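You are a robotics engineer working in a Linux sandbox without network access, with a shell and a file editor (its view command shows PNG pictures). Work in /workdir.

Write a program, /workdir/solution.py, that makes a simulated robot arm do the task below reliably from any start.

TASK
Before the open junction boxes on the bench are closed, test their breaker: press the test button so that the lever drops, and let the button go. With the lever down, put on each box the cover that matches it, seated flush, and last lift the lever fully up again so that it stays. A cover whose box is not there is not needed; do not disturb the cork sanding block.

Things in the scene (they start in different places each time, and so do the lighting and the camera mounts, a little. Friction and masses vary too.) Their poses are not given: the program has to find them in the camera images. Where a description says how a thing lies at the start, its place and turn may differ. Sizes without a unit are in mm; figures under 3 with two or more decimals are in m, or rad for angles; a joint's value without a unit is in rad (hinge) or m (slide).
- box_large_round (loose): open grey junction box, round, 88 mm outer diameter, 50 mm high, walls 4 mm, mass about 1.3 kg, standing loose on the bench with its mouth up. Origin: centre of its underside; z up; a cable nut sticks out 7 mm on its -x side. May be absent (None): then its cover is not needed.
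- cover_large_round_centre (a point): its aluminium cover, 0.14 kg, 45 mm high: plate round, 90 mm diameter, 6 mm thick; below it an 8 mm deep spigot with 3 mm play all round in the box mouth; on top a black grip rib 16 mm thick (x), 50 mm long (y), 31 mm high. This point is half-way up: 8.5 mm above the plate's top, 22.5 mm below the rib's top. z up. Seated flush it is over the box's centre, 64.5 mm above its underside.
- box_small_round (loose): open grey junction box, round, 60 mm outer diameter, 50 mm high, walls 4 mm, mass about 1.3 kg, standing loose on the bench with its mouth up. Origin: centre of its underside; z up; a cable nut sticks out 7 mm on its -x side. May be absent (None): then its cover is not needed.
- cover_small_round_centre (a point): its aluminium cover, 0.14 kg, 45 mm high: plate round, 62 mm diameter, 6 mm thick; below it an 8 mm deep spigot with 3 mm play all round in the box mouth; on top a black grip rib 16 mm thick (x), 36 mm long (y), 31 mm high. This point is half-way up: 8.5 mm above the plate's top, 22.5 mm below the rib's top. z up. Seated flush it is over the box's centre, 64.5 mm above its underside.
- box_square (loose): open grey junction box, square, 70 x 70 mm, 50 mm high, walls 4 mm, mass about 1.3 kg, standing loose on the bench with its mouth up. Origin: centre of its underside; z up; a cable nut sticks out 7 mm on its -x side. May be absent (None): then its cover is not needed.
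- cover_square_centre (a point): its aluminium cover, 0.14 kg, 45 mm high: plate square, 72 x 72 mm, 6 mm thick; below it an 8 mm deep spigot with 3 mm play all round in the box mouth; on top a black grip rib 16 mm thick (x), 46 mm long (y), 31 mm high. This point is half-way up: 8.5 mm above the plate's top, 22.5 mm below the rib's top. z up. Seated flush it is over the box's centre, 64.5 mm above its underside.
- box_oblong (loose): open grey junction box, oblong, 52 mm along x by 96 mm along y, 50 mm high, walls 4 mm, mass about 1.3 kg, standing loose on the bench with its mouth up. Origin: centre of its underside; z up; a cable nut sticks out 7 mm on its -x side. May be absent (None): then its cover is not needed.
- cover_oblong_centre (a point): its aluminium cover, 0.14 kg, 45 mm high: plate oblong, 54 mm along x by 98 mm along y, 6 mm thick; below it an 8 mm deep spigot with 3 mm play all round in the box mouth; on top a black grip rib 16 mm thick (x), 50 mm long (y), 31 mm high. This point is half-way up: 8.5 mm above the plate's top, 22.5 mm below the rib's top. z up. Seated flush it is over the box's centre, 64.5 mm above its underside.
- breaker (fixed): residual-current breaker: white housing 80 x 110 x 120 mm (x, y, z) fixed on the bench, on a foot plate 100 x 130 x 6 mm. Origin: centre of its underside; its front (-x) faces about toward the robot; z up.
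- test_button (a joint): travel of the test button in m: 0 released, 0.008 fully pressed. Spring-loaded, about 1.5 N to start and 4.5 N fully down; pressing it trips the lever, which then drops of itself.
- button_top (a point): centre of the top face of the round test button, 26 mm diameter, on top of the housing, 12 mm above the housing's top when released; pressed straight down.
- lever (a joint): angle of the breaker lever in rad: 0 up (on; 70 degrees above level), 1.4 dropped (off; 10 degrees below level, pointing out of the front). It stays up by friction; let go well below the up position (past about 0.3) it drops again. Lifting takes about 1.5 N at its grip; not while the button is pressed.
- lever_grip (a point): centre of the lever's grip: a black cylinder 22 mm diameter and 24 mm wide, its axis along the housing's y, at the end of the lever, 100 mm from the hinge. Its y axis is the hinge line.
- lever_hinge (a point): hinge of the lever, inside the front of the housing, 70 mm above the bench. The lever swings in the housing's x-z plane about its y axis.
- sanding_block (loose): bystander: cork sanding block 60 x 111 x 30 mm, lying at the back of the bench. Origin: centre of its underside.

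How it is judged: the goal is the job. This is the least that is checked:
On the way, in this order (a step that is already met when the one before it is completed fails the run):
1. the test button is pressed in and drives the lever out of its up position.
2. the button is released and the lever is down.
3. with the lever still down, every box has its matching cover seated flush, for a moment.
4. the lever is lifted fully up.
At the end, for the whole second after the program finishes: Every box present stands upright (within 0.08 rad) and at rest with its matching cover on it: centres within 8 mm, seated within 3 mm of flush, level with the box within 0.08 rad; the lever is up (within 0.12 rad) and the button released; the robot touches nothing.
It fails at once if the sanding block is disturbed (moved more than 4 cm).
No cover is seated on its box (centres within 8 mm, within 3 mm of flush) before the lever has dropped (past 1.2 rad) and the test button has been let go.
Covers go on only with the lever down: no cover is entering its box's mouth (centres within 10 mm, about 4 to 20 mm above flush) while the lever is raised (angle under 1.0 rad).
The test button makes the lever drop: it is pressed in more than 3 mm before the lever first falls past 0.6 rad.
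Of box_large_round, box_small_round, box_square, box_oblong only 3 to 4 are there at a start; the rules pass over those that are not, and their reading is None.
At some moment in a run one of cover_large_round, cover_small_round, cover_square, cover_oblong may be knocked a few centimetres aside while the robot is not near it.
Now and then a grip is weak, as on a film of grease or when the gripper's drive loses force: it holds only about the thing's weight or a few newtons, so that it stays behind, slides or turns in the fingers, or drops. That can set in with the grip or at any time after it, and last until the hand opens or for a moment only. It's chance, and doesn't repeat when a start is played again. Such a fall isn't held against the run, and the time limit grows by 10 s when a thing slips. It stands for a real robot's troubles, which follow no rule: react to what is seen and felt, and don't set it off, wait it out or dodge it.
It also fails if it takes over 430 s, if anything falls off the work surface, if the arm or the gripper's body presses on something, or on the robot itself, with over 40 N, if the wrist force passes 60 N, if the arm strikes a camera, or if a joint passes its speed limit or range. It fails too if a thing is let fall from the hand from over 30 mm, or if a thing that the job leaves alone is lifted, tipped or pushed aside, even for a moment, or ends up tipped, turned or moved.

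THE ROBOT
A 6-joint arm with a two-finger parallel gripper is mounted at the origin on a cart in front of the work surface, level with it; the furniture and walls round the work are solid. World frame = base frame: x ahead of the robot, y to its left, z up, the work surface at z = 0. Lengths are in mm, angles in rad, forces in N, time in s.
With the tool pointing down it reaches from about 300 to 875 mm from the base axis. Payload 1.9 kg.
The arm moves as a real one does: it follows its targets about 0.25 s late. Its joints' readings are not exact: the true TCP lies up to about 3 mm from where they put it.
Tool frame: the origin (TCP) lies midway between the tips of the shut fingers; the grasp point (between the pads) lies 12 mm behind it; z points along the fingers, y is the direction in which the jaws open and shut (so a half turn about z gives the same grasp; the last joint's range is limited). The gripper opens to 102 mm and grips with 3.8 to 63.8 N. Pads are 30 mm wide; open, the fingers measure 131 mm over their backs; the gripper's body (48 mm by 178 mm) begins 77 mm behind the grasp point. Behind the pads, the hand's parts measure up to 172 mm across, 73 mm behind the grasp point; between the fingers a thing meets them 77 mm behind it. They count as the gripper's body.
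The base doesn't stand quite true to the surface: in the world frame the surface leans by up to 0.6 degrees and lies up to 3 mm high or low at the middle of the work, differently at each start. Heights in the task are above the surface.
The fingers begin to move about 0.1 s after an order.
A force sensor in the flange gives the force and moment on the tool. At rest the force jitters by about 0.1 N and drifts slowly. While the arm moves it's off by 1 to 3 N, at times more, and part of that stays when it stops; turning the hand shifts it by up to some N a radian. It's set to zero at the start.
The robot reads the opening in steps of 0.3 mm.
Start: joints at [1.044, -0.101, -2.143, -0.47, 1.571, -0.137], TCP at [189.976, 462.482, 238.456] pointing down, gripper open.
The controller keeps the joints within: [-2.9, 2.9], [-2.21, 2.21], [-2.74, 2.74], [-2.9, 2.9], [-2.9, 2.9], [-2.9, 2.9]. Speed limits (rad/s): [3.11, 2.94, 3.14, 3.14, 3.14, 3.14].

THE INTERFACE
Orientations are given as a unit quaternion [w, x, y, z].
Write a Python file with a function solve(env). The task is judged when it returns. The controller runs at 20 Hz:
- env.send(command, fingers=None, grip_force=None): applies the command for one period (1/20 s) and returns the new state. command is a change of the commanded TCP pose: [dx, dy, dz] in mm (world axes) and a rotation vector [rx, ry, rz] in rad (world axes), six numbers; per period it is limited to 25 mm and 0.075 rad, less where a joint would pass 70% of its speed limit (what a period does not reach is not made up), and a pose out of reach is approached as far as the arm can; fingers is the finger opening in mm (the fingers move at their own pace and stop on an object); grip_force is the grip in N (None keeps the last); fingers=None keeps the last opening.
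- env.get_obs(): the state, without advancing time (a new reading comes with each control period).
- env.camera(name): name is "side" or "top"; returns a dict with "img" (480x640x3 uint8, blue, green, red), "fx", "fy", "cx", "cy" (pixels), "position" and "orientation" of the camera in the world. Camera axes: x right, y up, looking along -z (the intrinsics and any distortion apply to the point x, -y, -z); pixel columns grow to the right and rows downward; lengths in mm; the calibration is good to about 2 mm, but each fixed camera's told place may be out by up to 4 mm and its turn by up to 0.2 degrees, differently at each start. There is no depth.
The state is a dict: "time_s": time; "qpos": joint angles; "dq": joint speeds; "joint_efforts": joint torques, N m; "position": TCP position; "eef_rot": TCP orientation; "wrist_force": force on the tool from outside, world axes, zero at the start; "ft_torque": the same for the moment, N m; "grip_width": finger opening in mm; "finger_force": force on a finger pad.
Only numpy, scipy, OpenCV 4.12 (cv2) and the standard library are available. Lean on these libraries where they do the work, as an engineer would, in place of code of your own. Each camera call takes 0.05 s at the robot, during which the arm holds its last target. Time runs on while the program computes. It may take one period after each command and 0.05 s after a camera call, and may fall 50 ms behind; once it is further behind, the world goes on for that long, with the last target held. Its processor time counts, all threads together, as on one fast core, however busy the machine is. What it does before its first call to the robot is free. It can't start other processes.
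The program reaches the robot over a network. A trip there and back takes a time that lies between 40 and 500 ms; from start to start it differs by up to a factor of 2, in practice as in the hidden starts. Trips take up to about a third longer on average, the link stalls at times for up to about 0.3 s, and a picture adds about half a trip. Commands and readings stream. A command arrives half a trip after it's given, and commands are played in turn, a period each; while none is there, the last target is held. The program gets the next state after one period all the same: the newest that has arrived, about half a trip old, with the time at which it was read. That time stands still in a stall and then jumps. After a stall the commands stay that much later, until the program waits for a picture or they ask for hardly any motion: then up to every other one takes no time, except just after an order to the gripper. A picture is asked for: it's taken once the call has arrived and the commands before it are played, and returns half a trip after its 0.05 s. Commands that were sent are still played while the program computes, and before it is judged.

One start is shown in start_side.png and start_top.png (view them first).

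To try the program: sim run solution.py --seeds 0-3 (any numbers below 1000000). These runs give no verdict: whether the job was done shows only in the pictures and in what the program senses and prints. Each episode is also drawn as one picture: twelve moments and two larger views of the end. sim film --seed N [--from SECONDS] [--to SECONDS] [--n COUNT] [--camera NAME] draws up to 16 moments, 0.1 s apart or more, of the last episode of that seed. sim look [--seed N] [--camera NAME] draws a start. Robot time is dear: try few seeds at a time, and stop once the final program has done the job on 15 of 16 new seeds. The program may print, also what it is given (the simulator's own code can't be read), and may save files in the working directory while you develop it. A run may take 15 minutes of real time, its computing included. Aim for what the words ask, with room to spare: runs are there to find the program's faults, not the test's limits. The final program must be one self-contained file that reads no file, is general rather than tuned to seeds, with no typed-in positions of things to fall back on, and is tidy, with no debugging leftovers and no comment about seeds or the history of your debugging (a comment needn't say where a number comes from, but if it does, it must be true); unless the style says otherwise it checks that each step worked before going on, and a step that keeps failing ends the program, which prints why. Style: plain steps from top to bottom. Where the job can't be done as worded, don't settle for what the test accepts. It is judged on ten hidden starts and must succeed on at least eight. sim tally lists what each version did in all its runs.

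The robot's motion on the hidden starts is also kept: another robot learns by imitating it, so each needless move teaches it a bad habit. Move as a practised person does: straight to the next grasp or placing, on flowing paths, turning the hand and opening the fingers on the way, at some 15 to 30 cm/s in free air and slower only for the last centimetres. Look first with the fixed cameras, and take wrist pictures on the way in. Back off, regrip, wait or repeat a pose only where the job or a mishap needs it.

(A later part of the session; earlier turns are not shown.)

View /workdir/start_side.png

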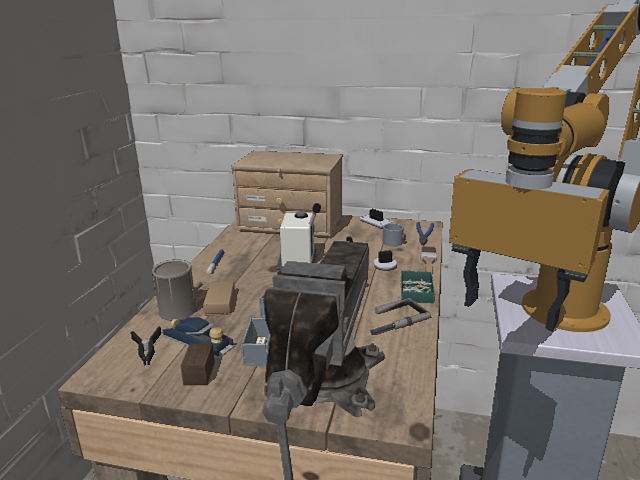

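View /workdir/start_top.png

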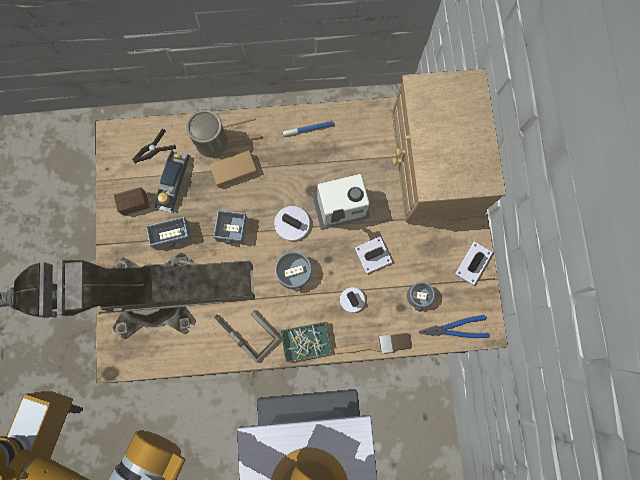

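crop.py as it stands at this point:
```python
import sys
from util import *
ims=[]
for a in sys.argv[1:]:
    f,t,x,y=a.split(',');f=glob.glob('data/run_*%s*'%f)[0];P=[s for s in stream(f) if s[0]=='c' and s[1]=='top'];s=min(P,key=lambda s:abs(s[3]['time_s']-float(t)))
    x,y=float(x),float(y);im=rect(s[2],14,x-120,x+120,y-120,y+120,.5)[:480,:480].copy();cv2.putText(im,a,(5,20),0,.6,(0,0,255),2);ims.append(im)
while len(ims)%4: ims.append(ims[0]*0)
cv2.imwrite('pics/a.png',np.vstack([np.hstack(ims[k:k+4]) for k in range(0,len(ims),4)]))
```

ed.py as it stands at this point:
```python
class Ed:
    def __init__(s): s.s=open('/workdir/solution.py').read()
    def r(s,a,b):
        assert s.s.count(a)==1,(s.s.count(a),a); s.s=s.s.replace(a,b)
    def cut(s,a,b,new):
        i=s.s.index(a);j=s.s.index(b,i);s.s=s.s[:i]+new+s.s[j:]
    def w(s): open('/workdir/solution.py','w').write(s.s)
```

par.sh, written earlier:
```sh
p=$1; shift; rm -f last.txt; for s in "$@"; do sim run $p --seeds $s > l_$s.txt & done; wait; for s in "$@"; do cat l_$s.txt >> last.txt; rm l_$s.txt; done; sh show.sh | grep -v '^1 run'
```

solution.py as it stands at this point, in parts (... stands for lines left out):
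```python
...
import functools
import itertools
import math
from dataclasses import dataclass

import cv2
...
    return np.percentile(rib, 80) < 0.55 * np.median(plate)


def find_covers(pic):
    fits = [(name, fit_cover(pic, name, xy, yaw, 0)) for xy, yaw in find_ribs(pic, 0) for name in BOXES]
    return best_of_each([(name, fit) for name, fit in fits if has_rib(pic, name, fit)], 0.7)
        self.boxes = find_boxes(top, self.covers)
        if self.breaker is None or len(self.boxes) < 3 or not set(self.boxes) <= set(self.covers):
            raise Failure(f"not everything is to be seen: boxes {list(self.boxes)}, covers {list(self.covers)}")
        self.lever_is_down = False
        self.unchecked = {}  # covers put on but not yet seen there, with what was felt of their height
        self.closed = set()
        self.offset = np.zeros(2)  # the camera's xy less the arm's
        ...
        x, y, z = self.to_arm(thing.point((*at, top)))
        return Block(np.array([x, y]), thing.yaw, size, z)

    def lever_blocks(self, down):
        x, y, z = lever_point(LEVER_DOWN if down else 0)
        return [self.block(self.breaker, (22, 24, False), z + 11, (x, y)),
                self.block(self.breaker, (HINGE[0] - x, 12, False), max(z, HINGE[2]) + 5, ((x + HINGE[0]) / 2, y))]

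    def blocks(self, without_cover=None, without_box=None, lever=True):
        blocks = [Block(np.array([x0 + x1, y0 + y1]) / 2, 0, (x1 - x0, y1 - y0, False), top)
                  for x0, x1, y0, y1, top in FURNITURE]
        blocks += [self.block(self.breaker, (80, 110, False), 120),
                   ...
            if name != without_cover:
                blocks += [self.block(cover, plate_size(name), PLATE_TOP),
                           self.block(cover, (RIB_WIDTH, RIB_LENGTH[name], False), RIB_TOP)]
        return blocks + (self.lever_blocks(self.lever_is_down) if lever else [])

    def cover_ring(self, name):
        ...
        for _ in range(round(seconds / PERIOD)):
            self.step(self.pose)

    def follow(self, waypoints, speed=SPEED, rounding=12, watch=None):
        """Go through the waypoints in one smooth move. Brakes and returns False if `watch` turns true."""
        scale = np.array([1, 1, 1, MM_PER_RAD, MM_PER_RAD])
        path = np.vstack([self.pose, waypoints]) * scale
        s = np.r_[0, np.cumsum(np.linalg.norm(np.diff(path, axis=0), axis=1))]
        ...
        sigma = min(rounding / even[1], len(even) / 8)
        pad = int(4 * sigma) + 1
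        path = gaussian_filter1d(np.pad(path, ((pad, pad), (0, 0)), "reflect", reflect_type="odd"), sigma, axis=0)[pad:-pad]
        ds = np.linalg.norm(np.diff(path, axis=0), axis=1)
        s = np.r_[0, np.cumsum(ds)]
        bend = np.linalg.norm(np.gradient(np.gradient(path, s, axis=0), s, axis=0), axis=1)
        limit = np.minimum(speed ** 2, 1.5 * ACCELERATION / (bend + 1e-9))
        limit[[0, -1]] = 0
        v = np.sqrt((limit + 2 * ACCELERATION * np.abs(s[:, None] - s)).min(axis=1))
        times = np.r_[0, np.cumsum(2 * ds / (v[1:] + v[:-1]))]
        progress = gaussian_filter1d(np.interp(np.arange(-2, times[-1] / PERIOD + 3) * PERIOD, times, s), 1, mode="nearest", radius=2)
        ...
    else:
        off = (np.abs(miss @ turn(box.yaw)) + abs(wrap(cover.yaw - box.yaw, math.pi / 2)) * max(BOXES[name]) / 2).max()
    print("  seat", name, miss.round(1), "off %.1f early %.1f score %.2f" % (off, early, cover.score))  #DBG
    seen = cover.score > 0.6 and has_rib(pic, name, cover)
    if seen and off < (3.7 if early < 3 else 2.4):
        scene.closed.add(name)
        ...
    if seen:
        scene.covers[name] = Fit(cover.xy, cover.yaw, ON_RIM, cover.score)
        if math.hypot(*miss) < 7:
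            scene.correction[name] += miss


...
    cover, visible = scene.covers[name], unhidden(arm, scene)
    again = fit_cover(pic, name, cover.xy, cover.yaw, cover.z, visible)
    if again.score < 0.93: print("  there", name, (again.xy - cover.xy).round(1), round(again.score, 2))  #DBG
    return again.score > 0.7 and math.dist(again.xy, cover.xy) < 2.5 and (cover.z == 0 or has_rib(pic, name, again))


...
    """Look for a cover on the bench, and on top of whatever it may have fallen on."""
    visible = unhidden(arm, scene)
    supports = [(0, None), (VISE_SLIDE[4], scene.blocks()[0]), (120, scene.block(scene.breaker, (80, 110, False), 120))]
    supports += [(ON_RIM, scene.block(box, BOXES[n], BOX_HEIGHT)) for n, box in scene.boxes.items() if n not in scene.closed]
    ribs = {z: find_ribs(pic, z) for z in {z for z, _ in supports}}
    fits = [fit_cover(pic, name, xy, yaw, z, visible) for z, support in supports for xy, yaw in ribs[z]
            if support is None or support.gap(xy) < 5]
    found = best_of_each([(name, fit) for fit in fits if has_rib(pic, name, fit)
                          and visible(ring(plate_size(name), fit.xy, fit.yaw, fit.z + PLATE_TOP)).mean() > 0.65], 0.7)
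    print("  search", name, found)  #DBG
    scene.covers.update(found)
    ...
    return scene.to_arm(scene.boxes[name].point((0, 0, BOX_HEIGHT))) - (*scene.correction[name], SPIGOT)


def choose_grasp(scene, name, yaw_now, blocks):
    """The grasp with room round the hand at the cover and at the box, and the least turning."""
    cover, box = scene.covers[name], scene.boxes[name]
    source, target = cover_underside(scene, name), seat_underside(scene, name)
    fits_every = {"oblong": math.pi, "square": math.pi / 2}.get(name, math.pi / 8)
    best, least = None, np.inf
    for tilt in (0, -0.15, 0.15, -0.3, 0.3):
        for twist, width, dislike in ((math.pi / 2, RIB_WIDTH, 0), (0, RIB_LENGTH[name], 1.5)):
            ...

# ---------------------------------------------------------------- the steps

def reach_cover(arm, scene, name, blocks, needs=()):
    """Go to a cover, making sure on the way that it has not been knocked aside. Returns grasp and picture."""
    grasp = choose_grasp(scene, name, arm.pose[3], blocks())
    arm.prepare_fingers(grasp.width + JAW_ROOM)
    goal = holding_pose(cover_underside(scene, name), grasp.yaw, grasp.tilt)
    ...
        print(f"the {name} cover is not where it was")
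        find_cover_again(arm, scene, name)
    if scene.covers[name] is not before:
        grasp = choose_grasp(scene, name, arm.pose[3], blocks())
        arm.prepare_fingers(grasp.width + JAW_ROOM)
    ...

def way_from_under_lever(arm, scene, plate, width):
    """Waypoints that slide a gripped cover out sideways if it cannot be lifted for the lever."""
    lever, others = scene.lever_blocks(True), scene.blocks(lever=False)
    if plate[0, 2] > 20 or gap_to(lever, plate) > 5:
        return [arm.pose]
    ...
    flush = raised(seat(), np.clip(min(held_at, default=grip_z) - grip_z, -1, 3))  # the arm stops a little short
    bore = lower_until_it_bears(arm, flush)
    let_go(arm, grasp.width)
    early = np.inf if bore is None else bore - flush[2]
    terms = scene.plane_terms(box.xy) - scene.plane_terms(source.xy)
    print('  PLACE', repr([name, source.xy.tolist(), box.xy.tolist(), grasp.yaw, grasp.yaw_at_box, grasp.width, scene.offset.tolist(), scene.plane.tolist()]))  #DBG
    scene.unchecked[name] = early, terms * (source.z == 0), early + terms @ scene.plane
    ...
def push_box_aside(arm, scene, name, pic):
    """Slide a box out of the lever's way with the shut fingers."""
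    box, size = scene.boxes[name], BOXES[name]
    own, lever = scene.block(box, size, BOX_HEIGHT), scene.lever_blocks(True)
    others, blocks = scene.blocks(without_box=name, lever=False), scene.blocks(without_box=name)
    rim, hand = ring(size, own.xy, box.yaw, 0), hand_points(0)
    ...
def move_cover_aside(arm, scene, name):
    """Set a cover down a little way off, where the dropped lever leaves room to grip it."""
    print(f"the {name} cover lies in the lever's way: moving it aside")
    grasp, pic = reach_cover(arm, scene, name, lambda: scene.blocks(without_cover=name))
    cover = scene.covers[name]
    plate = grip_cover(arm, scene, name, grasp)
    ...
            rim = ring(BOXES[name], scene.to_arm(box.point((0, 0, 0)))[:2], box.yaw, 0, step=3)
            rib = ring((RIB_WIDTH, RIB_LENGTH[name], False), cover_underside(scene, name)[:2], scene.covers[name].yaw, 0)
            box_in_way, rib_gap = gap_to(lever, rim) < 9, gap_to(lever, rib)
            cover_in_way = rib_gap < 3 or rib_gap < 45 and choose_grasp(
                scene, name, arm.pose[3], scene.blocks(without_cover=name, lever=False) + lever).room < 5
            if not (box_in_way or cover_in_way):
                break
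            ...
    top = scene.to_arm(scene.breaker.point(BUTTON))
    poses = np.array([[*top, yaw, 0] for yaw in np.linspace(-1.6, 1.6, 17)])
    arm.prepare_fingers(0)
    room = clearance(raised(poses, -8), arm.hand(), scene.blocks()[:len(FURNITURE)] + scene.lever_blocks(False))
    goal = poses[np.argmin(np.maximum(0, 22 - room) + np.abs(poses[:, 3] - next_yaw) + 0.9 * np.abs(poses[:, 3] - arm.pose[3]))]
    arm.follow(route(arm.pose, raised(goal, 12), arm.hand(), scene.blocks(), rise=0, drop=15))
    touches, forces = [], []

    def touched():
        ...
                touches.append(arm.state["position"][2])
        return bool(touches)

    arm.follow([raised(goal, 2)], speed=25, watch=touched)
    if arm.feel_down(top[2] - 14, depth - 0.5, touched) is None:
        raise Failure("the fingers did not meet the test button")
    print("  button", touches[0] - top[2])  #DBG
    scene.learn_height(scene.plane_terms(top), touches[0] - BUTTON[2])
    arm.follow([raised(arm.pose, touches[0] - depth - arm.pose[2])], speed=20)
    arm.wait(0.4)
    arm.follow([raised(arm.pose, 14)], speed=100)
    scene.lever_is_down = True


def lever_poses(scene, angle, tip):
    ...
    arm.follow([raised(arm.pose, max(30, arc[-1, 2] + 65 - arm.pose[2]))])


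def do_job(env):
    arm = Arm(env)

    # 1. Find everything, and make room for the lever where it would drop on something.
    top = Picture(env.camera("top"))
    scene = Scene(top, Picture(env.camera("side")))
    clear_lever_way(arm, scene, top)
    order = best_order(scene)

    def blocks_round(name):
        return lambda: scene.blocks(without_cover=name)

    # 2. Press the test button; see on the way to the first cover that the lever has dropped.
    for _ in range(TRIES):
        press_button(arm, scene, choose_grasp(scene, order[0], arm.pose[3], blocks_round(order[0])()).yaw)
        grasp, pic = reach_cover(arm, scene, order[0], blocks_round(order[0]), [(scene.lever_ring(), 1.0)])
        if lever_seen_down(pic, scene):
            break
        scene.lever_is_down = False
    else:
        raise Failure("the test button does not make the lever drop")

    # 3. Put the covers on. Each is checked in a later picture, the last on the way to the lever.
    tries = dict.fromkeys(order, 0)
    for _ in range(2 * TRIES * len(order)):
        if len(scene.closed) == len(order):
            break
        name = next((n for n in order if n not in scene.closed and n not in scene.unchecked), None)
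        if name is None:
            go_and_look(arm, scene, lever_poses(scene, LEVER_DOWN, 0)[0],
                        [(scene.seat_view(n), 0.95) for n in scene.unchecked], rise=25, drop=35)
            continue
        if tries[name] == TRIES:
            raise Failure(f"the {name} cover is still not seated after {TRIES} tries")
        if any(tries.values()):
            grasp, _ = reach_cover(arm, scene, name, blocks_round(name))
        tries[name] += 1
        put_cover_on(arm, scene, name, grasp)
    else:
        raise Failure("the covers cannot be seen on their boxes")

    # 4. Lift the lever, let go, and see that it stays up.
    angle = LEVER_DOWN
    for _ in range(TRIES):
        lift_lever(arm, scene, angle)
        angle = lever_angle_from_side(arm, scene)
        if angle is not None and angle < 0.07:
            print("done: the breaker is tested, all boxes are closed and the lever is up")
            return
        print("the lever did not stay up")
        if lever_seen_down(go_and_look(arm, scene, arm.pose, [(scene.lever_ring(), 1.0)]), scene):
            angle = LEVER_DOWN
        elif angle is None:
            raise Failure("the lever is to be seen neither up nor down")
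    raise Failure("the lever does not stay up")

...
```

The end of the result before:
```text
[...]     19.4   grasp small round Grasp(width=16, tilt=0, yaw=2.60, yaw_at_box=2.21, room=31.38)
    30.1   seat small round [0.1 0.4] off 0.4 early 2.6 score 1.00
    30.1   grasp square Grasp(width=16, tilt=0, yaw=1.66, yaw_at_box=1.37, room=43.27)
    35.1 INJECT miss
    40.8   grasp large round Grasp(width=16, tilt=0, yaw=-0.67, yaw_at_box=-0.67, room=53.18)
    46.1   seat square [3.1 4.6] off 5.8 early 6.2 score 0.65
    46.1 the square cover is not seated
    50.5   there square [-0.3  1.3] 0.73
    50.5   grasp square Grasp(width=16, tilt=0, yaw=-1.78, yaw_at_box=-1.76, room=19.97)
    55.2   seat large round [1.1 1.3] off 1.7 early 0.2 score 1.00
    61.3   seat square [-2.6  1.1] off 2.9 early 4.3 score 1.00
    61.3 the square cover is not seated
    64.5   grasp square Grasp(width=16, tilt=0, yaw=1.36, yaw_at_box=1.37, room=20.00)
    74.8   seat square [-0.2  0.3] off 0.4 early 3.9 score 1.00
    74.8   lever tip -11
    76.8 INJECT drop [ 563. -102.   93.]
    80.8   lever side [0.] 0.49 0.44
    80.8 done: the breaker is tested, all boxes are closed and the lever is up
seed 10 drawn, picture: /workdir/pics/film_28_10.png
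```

```bash
cd /workdir; python3 crop.py 7253383400316,15,480,20 7253383400316,17.4,480,20 7253383400316,21.8,480,20 7253197168768,17.7,460,-360 7253157981433,19.3,610,68; grep -A30 -e run_1799217253157981433 -e run_1799217253197168768 all.txt | grep PLACE | cut -c1-120; sim film --seed 8 --from 13.2 --to 15 --n 8
```

View /workdir/pics/a.png

```text
    27.1   PLACE ['square', [460.22726756407786, -360.7187870298561], [428.2956036236809, -280.9186410645551], -0.807270
    37.7   PLACE ['oblong', [540.8274760932924, -244.60484285062813], [477.0881753586934, 27.351966333366065], -1.341557
    47.5   PLACE ['large round', [640.0181755167954, 177.24796096121335], [637.3524579008805, 20.079696365573454], -1.06
    27.3   PLACE ['small round', [610.4888524020472, 68.1078305754342], [526.5552630087948, 21.050958337816287], 2.60519
    37.5   PLACE ['square', [445.8042505910801, -167.22396078182936], [444.4244861208984, -407.4265538608619], 1.6602724
    48.4   PLACE ['large round', [406.3629329391981, -280.5637180582801], [538.4708289638004, -243.04791640937958], -0.6
picture: /workdir/pics/part_3_8.png
```

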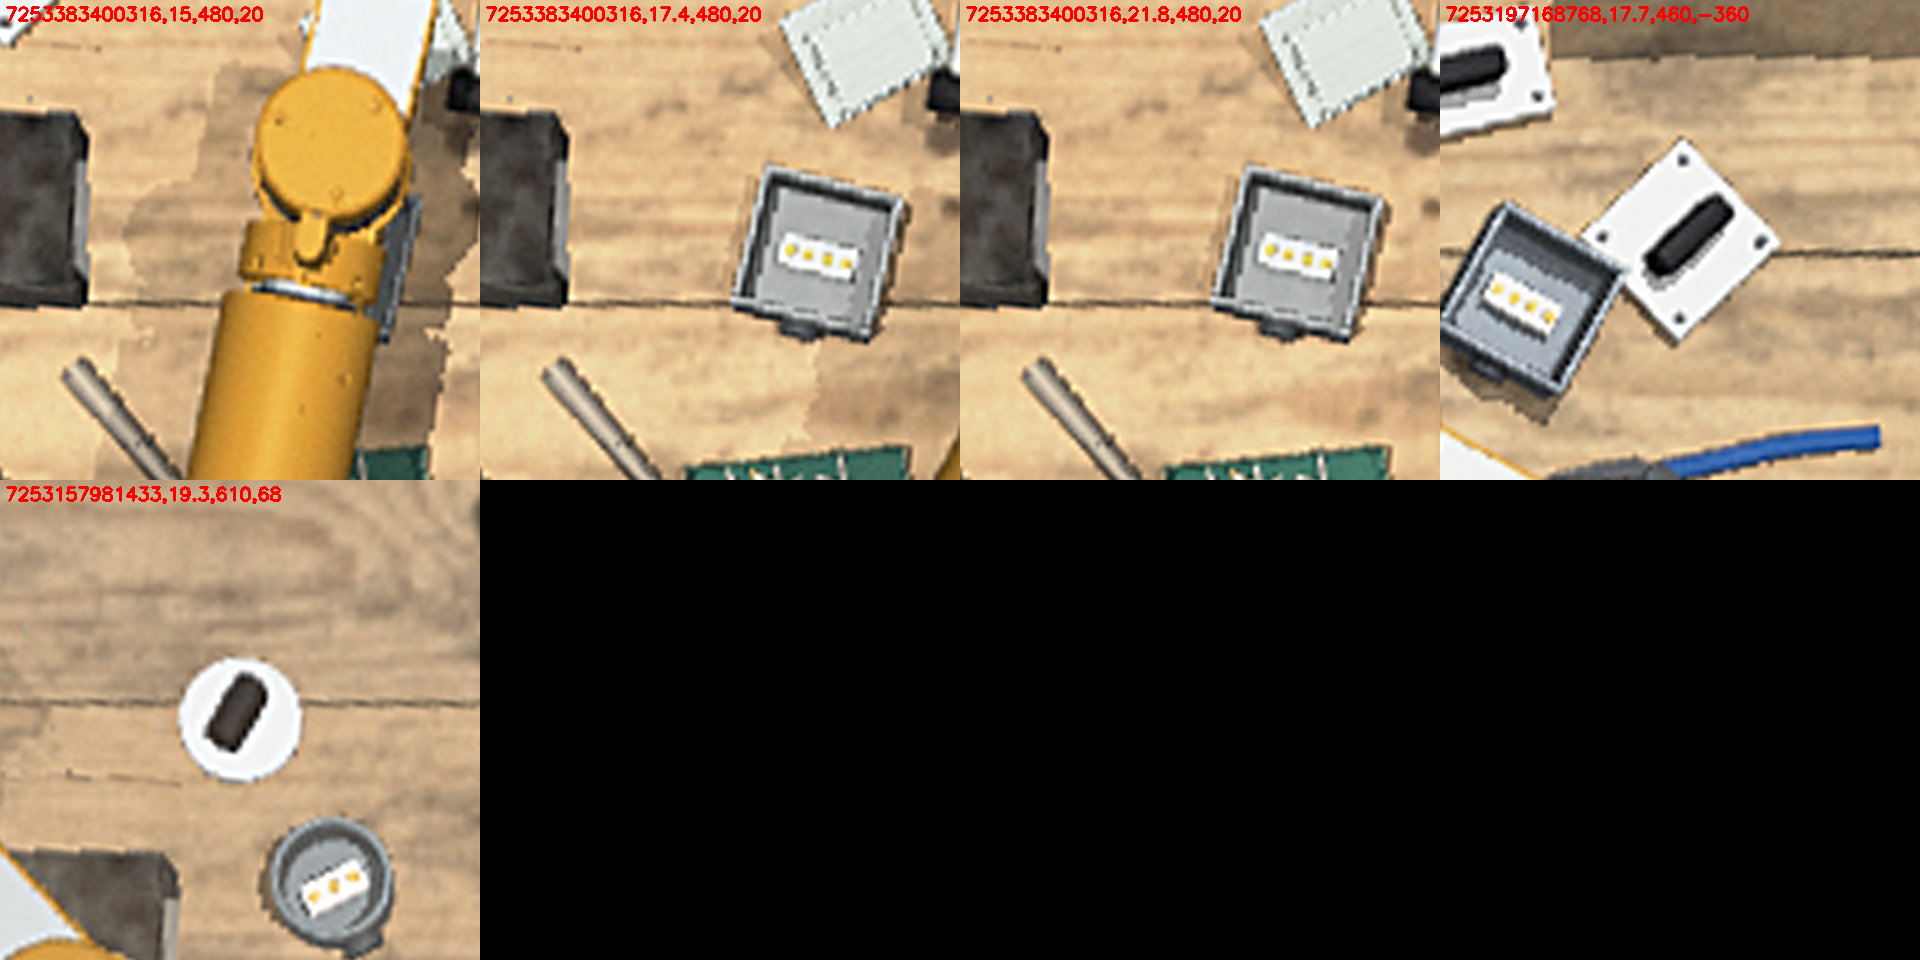

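```bash
cd /workdir; python3 - <<'E'
from ed import *
e=Ed()
e.r('''    def follow(self, waypoints, speed=SPEED, rounding=12, watch=None):
        """Go through the waypoints in one smooth move. Brakes and returns False if `watch` turns true."""
''','''    def follow(self, waypoints, speed=SPEED, rounding=12, landing=(15, 90), watch=None):
        """Go through the waypoints in one smooth move, slowing to `landing` (distance, speed) at the end.

        Brakes and returns False if `watch` turns true.
        """
''')
e.r("        ds = np.linalg.norm(np.diff(path, axis=0), axis=1)\n","        ds = np.linalg.norm(np.diff(path, axis=0), axis=1) + 1e-6\n")
e.r("        limit[[0, -1]] = 0\n","        limit = np.where(s > s[-1] - landing[0], np.minimum(limit, landing[1] ** 2), limit)\n        limit[[0, -1]] = 0\n")
e.r('''    arm.follow(route(arm.pose, raised(goal, 12), arm.hand(), scene.blocks(), rise=0, drop=15))
''','')
e.r("    arm.follow([raised(goal, 2)], speed=25, watch=touched)\n","    arm.follow(route(arm.pose, raised(goal, 2), arm.hand(), scene.blocks(), drop=25), landing=(10, 25), watch=touched)\n")
e.r('''    arm.follow([raised(arm.pose, 14)], speed=100)
    scene.lever_is_down = True
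''','''    arm.clear_above = touches[0] + 3
    scene.lever_at = (0, LEVER_DOWN)
''')
e.r("        self.lever_is_down = False\n","        self.lever_at = (0,)  # the angles at which the lever may be\n")
e.cut("    def lever_blocks","    def blocks",'''    def lever_blocks(self, angle=LEVER_DOWN):
        x, y, z = lever_point(angle)
        return [self.block(self.breaker, (22, 24, False), z + 11, (x, y)),
                self.block(self.breaker, (HINGE[0] - x, 12, False), max(z, HINGE[2]) + 5, ((x + HINGE[0]) / 2, y))]

''')
e.r("without_box=None, lever=True):\n","without_box=None, lever_at=None):\n        \"\"\"The obstacles; `lever_at` overrides the angles at which the lever counts as one.\"\"\"\n")
e.r("        return blocks + (self.lever_blocks(self.lever_is_down) if lever else [])","        for angle in self.lever_at if lever_at is None else lever_at:\n            blocks += self.lever_blocks(angle)\n        return blocks")
e.s=e.s.replace("lever_blocks(True)","lever_blocks()").replace("lever_blocks(False)","lever_blocks(0)").replace("lever=False","lever_at=()")
e.r('''def choose_grasp(scene, name, yaw_now, blocks):''','''def choose_grasp(scene, name, yaw_now, lever=LEVER_DOWN):''')
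e.r("    source, target = cover_underside(scene, name), seat_underside(scene, name)\n","    source, target = cover_underside(scene, name), seat_underside(scene, name)\n    blocks = scene.blocks(without_cover=name, lever_at=(lever,))\n")
e.r("def reach_cover(arm, scene, name, blocks, needs=()):","def reach_cover(arm, scene, name, lever=LEVER_DOWN, needs=()):")
e.s=e.s.replace("arm.pose[3], blocks())","arm.pose[3], lever)")
e.r("grasp, pic = reach_cover(arm, scene, name, lambda: scene.blocks(without_cover=name))","grasp, _ = reach_cover(arm, scene, name, lever=0)")
e.r('''rib_gap < 3 or rib_gap < 45 and choose_grasp(
                scene, name, arm.pose[3], scene.blocks(without_cover=name, lever_at=()) + lever).room < 5''','''rib_gap < 3 or (rib_gap < 45 and choose_grasp(scene, name, arm.pose[3]).room < 5)''')
e.r("scene.correction[name] += miss","scene.correction[name] += miss / 2")
e.r("    early = np.inf if bore is None else bore - flush[2]\n","    early = np.inf if bore is None else bore - flush[2] - (ON_RIM - SEATED) * (source.z == ON_RIM)\n")
e.r("def find_covers(pic):",'''def convincing(cover):
    """A box's rim blurs part of the edge of a cover that lies askew on it."""
    return cover.score > (0.5 if cover.z in (SEATED, ON_RIM) else 0.7)


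def find_covers(pic):''')
e.r("seen = cover.score > 0.6 and","seen = convincing(cover) and")
e.r("return again.score > 0.7 and","return convincing(again) and")
e.r('''for n, box in scene.boxes.items() if n not in scene.closed]''','''for n, box in scene.boxes.items()
                 if n not in scene.closed and n not in scene.unchecked]''')
e.r('''for fit in fits if has_rib(pic, name, fit)
                          and visible(ring(plate_size(name), fit.xy, fit.yaw, fit.z + PLATE_TOP)).mean() > 0.65], 0.7)''','''for fit in fits if convincing(fit) and has_rib(pic, name, fit)
                          and visible(ring(plate_size(name), fit.xy, fit.yaw, fit.z + PLATE_TOP)).mean() > 0.65], 0)''')
e.cut("def do_job","def solve",'''def do_job(env):
    arm = Arm(env)

    # 1. Find everything, and make room for the lever where it would drop on something.
    top = Picture(env.camera("top"))
    scene = Scene(top, Picture(env.camera("side")))
    clear_lever_way(arm, scene, top)
    order = best_order(scene)

    # 2. Press the test button, and see on the way to the first cover that the lever has dropped.
    for _ in range(TRIES):
        press_button(arm, scene, choose_grasp(scene, order[0], arm.pose[3]).yaw)
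        grasp, pic = reach_cover(arm, scene, order[0], needs=[(scene.lever_ring(), 1.0)])
        if lever_seen_down(pic, scene):
            break
    else:
        raise Failure("the test button does not make the lever drop")
    scene.lever_at = (LEVER_DOWN,)

    # 3. Put the covers on. Each is checked in a later picture, the last one on the way to the lever.
    put_cover_on(arm, scene, order[0], grasp)
    tries = Counter([order[0]])
    while len(scene.closed) < len(order):
        name = next((n for n in order if n not in scene.closed and n not in scene.unchecked), None)
        if name is None:
            go_and_look(arm, scene, lever_poses(scene, LEVER_DOWN, 0)[0],
                        [(scene.seat_view(n), 0.95) for n in scene.unchecked], rise=25, drop=35)
            tries.update(list(scene.unchecked))
        else:
            grasp, _ = reach_cover(arm, scene, name)
            put_cover_on(arm, scene, name, grasp)
            tries[name] += 1
        name, count = tries.most_common(1)[0]
        if count > TRIES:
            raise Failure(f"the {name} cover is still not seen seated after {TRIES} tries")

    # 4. Lift the lever, let go, and see that it stays up.
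    angle = LEVER_DOWN
    for _ in range(TRIES):
        lift_lever(arm, scene, angle)
        scene.lever_at = (0, LEVER_DOWN)
        angle = lever_angle_from_side(arm, scene)
        if angle is not None and angle < 0.07:
            print("done: the breaker is tested, all boxes are closed and the lever is up")
            return
        print("the lever did not stay up")
        if lever_seen_down(go_and_look(arm, scene, arm.pose, [(scene.lever_ring(), 1.0)]), scene):
            angle, scene.lever_at = LEVER_DOWN, (LEVER_DOWN,)
        elif angle is None:
            raise Failure("the lever is to be seen neither up nor down")
    raise Failure("the lever does not stay up")


''')
e.r("from dataclasses","from collections import Counter\nfrom dataclasses")
e.w()
E
sed -n '/^# -* the steps/,/^def do_job/p' solution.py; sh par.sh dev.py 200 201 202 93
```

```text
# ---------------------------------------------------------------- the steps

def reach_cover(arm, scene, name, lever=LEVER_DOWN, needs=()):
    """Go to a cover, making sure on the way that it has not been knocked aside. Returns grasp and picture."""
    grasp = choose_grasp(scene, name, arm.pose[3], lever)
    arm.prepare_fingers(grasp.width + JAW_ROOM)
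    goal = holding_pose(cover_underside(scene, name), grasp.yaw, grasp.tilt)
    before = scene.covers[name]
    view = (scene.cover_ring(name), 0.22) if before.z == 0 else (scene.seat_view(name), 0.95)
    pic = arm.last_picture
    if pic is None or math.dist(arm.pose[:2], goal[:2]) > 200 or unhidden(arm, scene)(view[0]).mean() < view[1]:
        pic = go_and_look(arm, scene, goal, [view, *needs], rise=25, drop=40,
                          hopes=[(scene.seat_view(other), 0.9) for other in scene.unchecked])
    if not still_there(pic, arm, scene, name):
        print(f"the {name} cover is not where it was")
        find_cover_again(arm, scene, name)
    if scene.covers[name] is not before:
        grasp = choose_grasp(scene, name, arm.pose[3], lever)
        arm.prepare_fingers(grasp.width + JAW_ROOM)
    print("  grasp", name, grasp)  #DBG
    if grasp.room < 1:
        raise Failure(f"there is no room for the hand at the {name} cover")
    return grasp, pic


def grip_cover(arm, scene, name, grasp):
    underside = cover_underside(scene, name)
    goal = holding_pose(underside, grasp.yaw, grasp.tilt)
    arm.follow(route(arm.pose, goal, arm.hand(), scene.blocks(), drop=35), speed=200)
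    arm.wait(0.25)
    arm.opening, arm.force = 0, CARRY_GRIP
    arm.wait(0.4)
    plate = ring(plate_size(name), underside[:2], scene.covers[name].yaw, underside[2])
    arm.load = (plate - goal[:3]) @ attitude(goal).as_matrix()
    return plate


def let_go(arm, width):
    """Open the fingers; they stay so until the hand has risen clear."""
    arm.opening, arm.load = width + JAW_ROOM, np.empty((0, 3))
    arm.clear_above = arm.pose[2] + 24
    arm.wait(0.35)


def lower_until_it_bears(arm, flush):
    """Lower a held cover to the pose `flush`, and on if need be. Returns the height at which it bore, or None."""
    free, contacts = arm.state["wrist_force"][2], []

    def bears():
        if arm.pose[2] < flush[2] + SPIGOT:
            arm.force = LIGHT_GRIP
        if arm.state["wrist_force"][2] > free + 2.5:
            contacts.append(arm.state["position"][2])
        return bool(contacts)

    arm.follow([raised(flush, HOVER - 3), raised(flush, -2.5)], speed=25, rounding=2, watch=bears)
    arm.feel_down(flush[2] - 8, 4.5, bears)
    arm.follow([raised(arm.pose, arm.state["position"][2] - 1 - arm.pose[2])], speed=40)  # take the pressure off
    return contacts[0] if contacts else None


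def way_from_under_lever(arm, scene, plate, width):
    """Waypoints that slide a gripped cover out sideways if it cannot be lifted for the lever."""
    lever, others = scene.lever_blocks(), scene.blocks(lever_at=())
    if plate[0, 2] > 20 or gap_to(lever, plate) > 5:
        return [arm.pose]
    moves = np.array(shifts(80))
    room = clearance(arm.pose + np.pad(moves, ((0, 0), (0, 2))), hand_points(width), others + lever)
    room = [min(r, gap_to(lever, plate + d) - 6, gap_to(others, plate + d) + 4, 6) for r, d in zip(room, moves)]
    return [raised(arm.pose, 8), raised(arm.pose + (*moves[np.argmax(room)], 0, 0), 10)]


def put_cover_on(arm, scene, name, grasp):
    """Take the cover to its box and let it go there, or find it again if it is lost on the way."""
    plate = grip_cover(arm, scene, name, grasp)
    source, box = scene.covers.pop(name), scene.boxes[name]
    grip_z, held_at, lost_at = arm.pose[2], [], []

    def dropped():
        if arm.state["grip_width"] < grasp.width - 6:
            lost_at.append(arm.state["position"][:2])
        elif arm.state["grip_width"] < grasp.width + 3:
            held_at.append(arm.state["position"][2])
        return bool(lost_at)

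    def seat():
        return holding_pose(seat_underside(scene, name), grasp.yaw_at_box, grasp.tilt)

    way_out = way_from_under_lever(arm, scene, plate, grasp.width)
    path = route(way_out[-1], raised(seat(), HOVER), arm.hand(), scene.blocks(), rise=20, drop=22)
    if arm.follow(np.vstack([way_out, path]), watch=dropped):
        look(arm, scene)
    if dropped():
        print(f"the {name} cover slipped from the fingers")
        arm.load = np.empty((0, 3))
        arm.prepare_fingers(grasp.width + JAW_ROOM)
        scene.covers[name] = Fit(lost_at[0] + scene.offset, source.yaw, 0, 0)
        find_cover_again(arm, scene, name)
        return

    flush = raised(seat(), np.clip(min(held_at, default=grip_z) - grip_z, -1, 3))  # the arm stops a little short
    bore = lower_until_it_bears(arm, flush)
    let_go(arm, grasp.width)
    early = np.inf if bore is None else bore - flush[2] - (ON_RIM - SEATED) * (source.z == ON_RIM)
    terms = scene.plane_terms(box.xy) - scene.plane_terms(source.xy)
    print('  PLACE', repr([name, source.xy.tolist(), box.xy.tolist(), grasp.yaw, grasp.yaw_at_box, grasp.width, scene.offset.tolist(), scene.plane.tolist()]))  #DBG
    scene.unchecked[name] = early, terms * (source.z == 0), early + terms @ scene.plane
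    scene.covers[name] = Fit(box.xy, grasp.yaw_at_box - grasp.twist, SEATED, 0)


def push_box_aside(arm, scene, name, pic):
    """Slide a box out of the lever's way with the shut fingers."""
    box, size = scene.boxes[name], BOXES[name]
    own, lever = scene.block(box, size, BOX_HEIGHT), scene.lever_blocks()
    others, blocks = scene.blocks(without_box=name, lever_at=()), scene.blocks(without_box=name)
    rim, hand = ring(size, own.xy, box.yaw, 0), hand_points(0)
    directions = box.yaw + (np.arange(-5, 6) * math.pi / 8 if size[2] else np.arange(4) * math.pi / 2)
    for shift in shifts(120, np.r_[directions, box.yaw + math.pi]):
        if gap_to(lever, rim + shift) < 24 or gap_to(others, rim + shift) < 5 or not free_bench(pic, rim + shift, own):
            continue
        ahead = shift / np.linalg.norm(shift)
        behind = ((rim - (*own.xy, 0)) @ -ahead).max() + 15
        heading = math.atan2(ahead[1], ahead[0])
        for yaw in sorted(wrap(heading + np.arange(2) * math.pi / 2, math.pi), key=abs):
            touch = np.array([*(own.xy - behind * ahead[:2]), 18, yaw, 0])
            start, end = touch - (*(16 * ahead), 0, 0), touch + (*shift, 0, 0)
            if clearance(np.linspace(start, end, 5), hand, blocks).min() > 12:
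                print(f"the {name} box stands in the lever's way: pushing it {np.linalg.norm(shift):.0f} mm aside")
                arm.prepare_fingers(0)
                arm.follow(route(arm.pose, start, arm.hand(), scene.blocks(), rise=25, drop=50))
                arm.follow([end], speed=50)
                box.xy = box.xy + shift[:2]
                arm.follow([end - (*(6 * ahead), 0, 0)], speed=50)
                pic = go_and_look(arm, scene, arm.pose, [(ring(size, box.xy, box.yaw, z), 1.0) for z in (0, BOX_HEIGHT)])
                scene.boxes[name] = find_boxes(pic, scene.covers).get(name)
                if scene.boxes[name] is None:
                    raise Failure(f"the {name} box is not to be seen after the push")
                return
    raise Failure(f"there is no room to push the {name} box out of the lever's way")


def move_cover_aside(arm, scene, name):
    """Set a cover down a little way off, where the dropped lever leaves room to grip it."""
    print(f"the {name} cover lies in the lever's way: moving it aside")
    grasp, _ = reach_cover(arm, scene, name, lever=0)
    cover = scene.covers[name]
    plate = grip_cover(arm, scene, name, grasp)
    blocks = scene.blocks(without_cover=name) + scene.lever_blocks()
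    hand = hand_points(grasp.width + JAW_ROOM)
    shift = next((d for d in shifts(130) if gap_to(blocks, plate + d) > 8 and gap_to(blocks[:-2], plate + d / 2) > 2
                  and clearance(arm.pose + (*d, 0, 0), hand, blocks)[0] > 10), None)
    if shift is None:
        raise Failure(f"there is no room to move the {name} cover out of the lever's way")
    goal = arm.pose + (*shift, 0, 0)
    arm.follow([raised(arm.pose, 10), raised(goal, 10), raised(goal, 1)], speed=120, rounding=5)
    arm.wait(0.2)
    let_go(arm, grasp.width)
    cover.xy = cover.xy + shift[:2]
    find_cover_again(arm, scene, name)


def clear_lever_way(arm, scene, pic):
    """Move what the dropped lever would keep from being gripped or closed."""
    for name in list(scene.boxes):
        for attempt in itertools.count():
            box, lever = scene.boxes[name], scene.lever_blocks()
            rim = ring(BOXES[name], scene.to_arm(box.point((0, 0, 0)))[:2], box.yaw, 0, step=3)
            rib = ring((RIB_WIDTH, RIB_LENGTH[name], False), cover_underside(scene, name)[:2], scene.covers[name].yaw, 0)
            box_in_way, rib_gap = gap_to(lever, rim) < 9, gap_to(lever, rib)
            cover_in_way = rib_gap < 3 or (rib_gap < 45 and choose_grasp(scene, name, arm.pose[3]).room < 5)
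            if not (box_in_way or cover_in_way):
                break
            if attempt == TRIES:
                raise Failure(f"the {name} box or its cover stays in the lever's way")
            if box_in_way:
                push_box_aside(arm, scene, name, pic)
            else:
                move_cover_aside(arm, scene, name)


def press_button(arm, scene, next_yaw, depth=6.5):
    """Press the test button with the shut fingers, short of its hard stop, feeling for its top."""
    top = scene.to_arm(scene.breaker.point(BUTTON))
    poses = np.array([[*top, yaw, 0] for yaw in np.linspace(-1.6, 1.6, 17)])
    arm.prepare_fingers(0)
    room = clearance(raised(poses, -8), arm.hand(), scene.blocks()[:len(FURNITURE)] + scene.lever_blocks(0))
    goal = poses[np.argmin(np.maximum(0, 22 - room) + np.abs(poses[:, 3] - next_yaw) + 0.9 * np.abs(poses[:, 3] - arm.pose[3]))]
    touches, forces = [], []

    def touched():
        if arm.state["position"][2] < top[2] + 11:
            forces.append(arm.state["wrist_force"][2])
            if arm.state["finger_force"] > 0.3 or forces[-1] > forces[0] + 3.5:
                touches.append(arm.state["position"][2])
        return bool(touches)

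    arm.follow(route(arm.pose, raised(goal, 2), arm.hand(), scene.blocks(), drop=25), landing=(10, 25), watch=touched)
    if arm.feel_down(top[2] - 14, depth - 0.5, touched) is None:
        raise Failure("the fingers did not meet the test button")
    print("  button", touches[0] - top[2])  #DBG
    scene.learn_height(scene.plane_terms(top), touches[0] - BUTTON[2])
    arm.follow([raised(arm.pose, touches[0] - depth - arm.pose[2])], speed=20)
    arm.wait(0.4)
    arm.clear_above = touches[0] + 3
    scene.lever_at = (0, LEVER_DOWN)


def lever_poses(scene, angle, tip):
    """The hand's poses from the lever at `angle` up to its stop, the fingertips starting `tip` over the grip's axis."""
    pivot = (0, max(0, (tip + 11) / 2))  # the middle of the part that the pads cover
    points = [scene.to_arm(scene.breaker.point(lever_point(a, pivot))) for a in np.linspace(angle, -0.05, 20)]
    return np.array([[x, y, z + tip - pivot[1], scene.breaker.yaw, 0] for x, y, z in points])


def lift_lever(arm, scene, angle):
    """Pinch the ends of the lever's grip, as deep as there is room, and lead it up its arc."""
    hand, blocks = hand_points(24 + 12), scene.blocks(lever_at=())
    tip = next((t for t in (-11, -4, 1) if clearance(lever_poses(scene, angle, t)[0], hand, blocks)[0] > 3), 5.5)
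    print("  lever tip", tip)  #DBG
    arc = lever_poses(scene, angle, tip)
    arm.prepare_fingers(24 + 12)
    arm.follow(route(arm.pose, arc[0], arm.hand(), scene.blocks(), drop=35), speed=200)
    arm.wait(0.25)
    arm.opening, arm.force = 0, 10
    arm.wait(0.35)
    arm.follow(arc[1:], speed=110, rounding=3, watch=lambda: arm.state["grip_width"] < 15)
    arm.wait(0.35)
    let_go(arm, 24)
    arm.follow([raised(arm.pose, max(30, arc[-1, 2] + 65 - arm.pose[2]))])


def do_job(env):
seed 200: ran (56.83 s, 0.52 s of it while the program computed)
  {'wrist_N': 17.61, 'joint_speed': 0.32}
    /workdir/data/run_1799217456435069438.pkl
    1.4 the square box stands in the lever's way: pushing it 26 mm aside
    12.4   button 3.77
    15.9   grasp small round Grasp(width=16, tilt=0, yaw=1.57, yaw_at_box=1.57, room=53.99)
    15.9   lever down 0.17 -0.24
    26.0   seat small round [0.4 0.5] off 0.6 early 1.3 score 1.00
    26.0   grasp large round Grasp(width=16, tilt=0, yaw=1.16, yaw_at_box=1.16, room=68.28)
    37.0   grasp square Grasp(width=16, tilt=0, yaw=1.17, yaw_at_box=1.86, room=46.29)
    42.0   seat large round [-1.  -0.7] off 1.2 early 3.2 score 0.97
    48.8   seat square [-0.6  0.1] off 0.6 early -2.2 score 1.00
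    48.8   lever tip 5.5
    55.4   lever side [0.] 0.74 0.73
    55.4 done: the breaker is tested, all boxes are closed and the lever is up
seed 200 drawn, picture: /workdir/pics/film_29_200.png
seed 201: ran (57.16 s, 0.42 s of it while the program computed)
  {'wrist_N': 10.91, 'joint_speed': 0.34}
    /workdir/data/run_1799217456397691236.pkl
    6.5   button -1.10
    9.9   grasp square Grasp(width=16, tilt=0, yaw=1.36, yaw_at_box=1.58, room=34.41)
    9.9   lever down 0.19 -0.23
    20.3   seat square [-0.7 -0.3] off 0.8 early 3.5 score 1.00
    20.3   grasp small round Grasp(width=16, tilt=0, yaw=2.56, yaw_at_box=2.56, room=32.90)
    29.8   grasp oblong Grasp(width=16, tilt=0, yaw=2.12, yaw_at_box=1.03, room=44.63)
    35.5   seat small round [1.3 0.1] off 1.3 early -0.2 score 1.00
    40.3   grasp large round Grasp(width=16, tilt=0, yaw=0.61, yaw_at_box=0.61, room=22.86)
    44.7   seat oblong [0.5 0.2] off 0.6 early -0.1 score 1.00
    49.8   seat large round [-0.3  0.9] off 0.9 early -0.3 score 1.00
    49.8   lever tip -11
    55.7   lever side [0.] 0.51 0.54
    55.7 done: the breaker is tested, all boxes are closed and the lever is up
seed 201 drawn, picture: /workdir/pics/film_30_201.png
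seed 202: ran (70.85 s, 0.78 s of it while the program computed)
  {'wrist_N': 14.02, 'joint_speed': 0.34}
    /workdir/data/run_1799217456392983166.pkl
    7.3   button -0.85
    11.5   grasp square Grasp(width=16, tilt=0, yaw=1.76, yaw_at_box=1.96, room=43.34)
    11.5   lever down 0.19 -0.23
    21.8   seat square [ 0.7 -0.2] off 0.6 early -0.3 score 1.00
    21.8   grasp oblong Grasp(width=16, tilt=0, yaw=2.63, yaw_at_box=1.56, room=33.49)
    25.1 the oblong cover slipped from the fingers
    28.0   search oblong {'oblong': Fit(xy=array([637.64, 290.17]), yaw=1.06, z=0, score=0.98)}
    28.0   grasp oblong Grasp(width=16, tilt=0, yaw=2.63, yaw_at_box=1.56, room=34.19)
    35.3   there large round [ 1.8 -1.7] 0.0
    35.3   moved large round
    35.4   search large round {'large round': Fit(xy=array([ 506.23, -137.87]), yaw=0.52, z=0, score=1.0)}
    41.0   seat oblong [-0.  -0.2] off 0.6 early -1.1 score 1.00
    41.0   grasp large round Grasp(width=16, tilt=0, yaw=2.09, yaw_at_box=1.70, room=34.00)
    51.7   seat large round [ 1.2 -0.1] off 1.2 early 0.5 score 1.00
    51.7   grasp small round Grasp(width=16, tilt=0, yaw=1.64, yaw_at_box=1.64, room=63.89)
    62.9   seat small round [ 0.3 -0.6] off 0.7 early -0.1 score 1.00
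    62.9   lever tip -11
    69.3   lever side [-0.02] 0.77 0.76
    69.3 done: the breaker is tested, all boxes are closed and the lever is up
seed 202 drawn, picture: /workdir/pics/film_32_202.png
seed 93: ran (61.9 s, 0.28 s of it while the program computed)
  {'wrist_N': 10.77, 'joint_speed': 0.4}
    /workdir/data/run_1799217456452749547.pkl
    1.3 the oblong cover lies in the lever's way: moving it aside
    6.0   grasp oblong Grasp(width=50, tilt=0, yaw=0.68, yaw_at_box=0.69, room=25.17)
    12.2   search oblong {'oblong': Fit(xy=array([ 466.29, -126.17]), yaw=0.68, z=0, score=1.0)}
    16.2   button 1.95
    19.9   grasp large round Grasp(width=16, tilt=0, yaw=0.50, yaw_at_box=0.50, room=37.50)
    19.9   lever down 0.37 -0.08
    30.6   seat large round [0.8 0.4] off 0.9 early -0.2 score 1.00
    30.6   grasp oblong Grasp(width=16, tilt=0, yaw=-0.89, yaw_at_box=-0.88, room=39.41)
    42.3   seat oblong [-0.   0.4] off 0.6 early 2.6 score 1.00
    42.3   grasp square Grasp(width=16, tilt=0, yaw=0.84, yaw_at_box=0.59, room=24.04)
    54.2   seat square [0.5 0.2] off 0.7 early 1.0 score 0.99
    54.2   lever tip -11
    60.4   lever side [0.] 0.63 0.62
    60.4 done: the breaker is tested, all boxes are closed and the lever is up
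seed 93 drawn, picture: /workdir/pics/film_31_93.png
```

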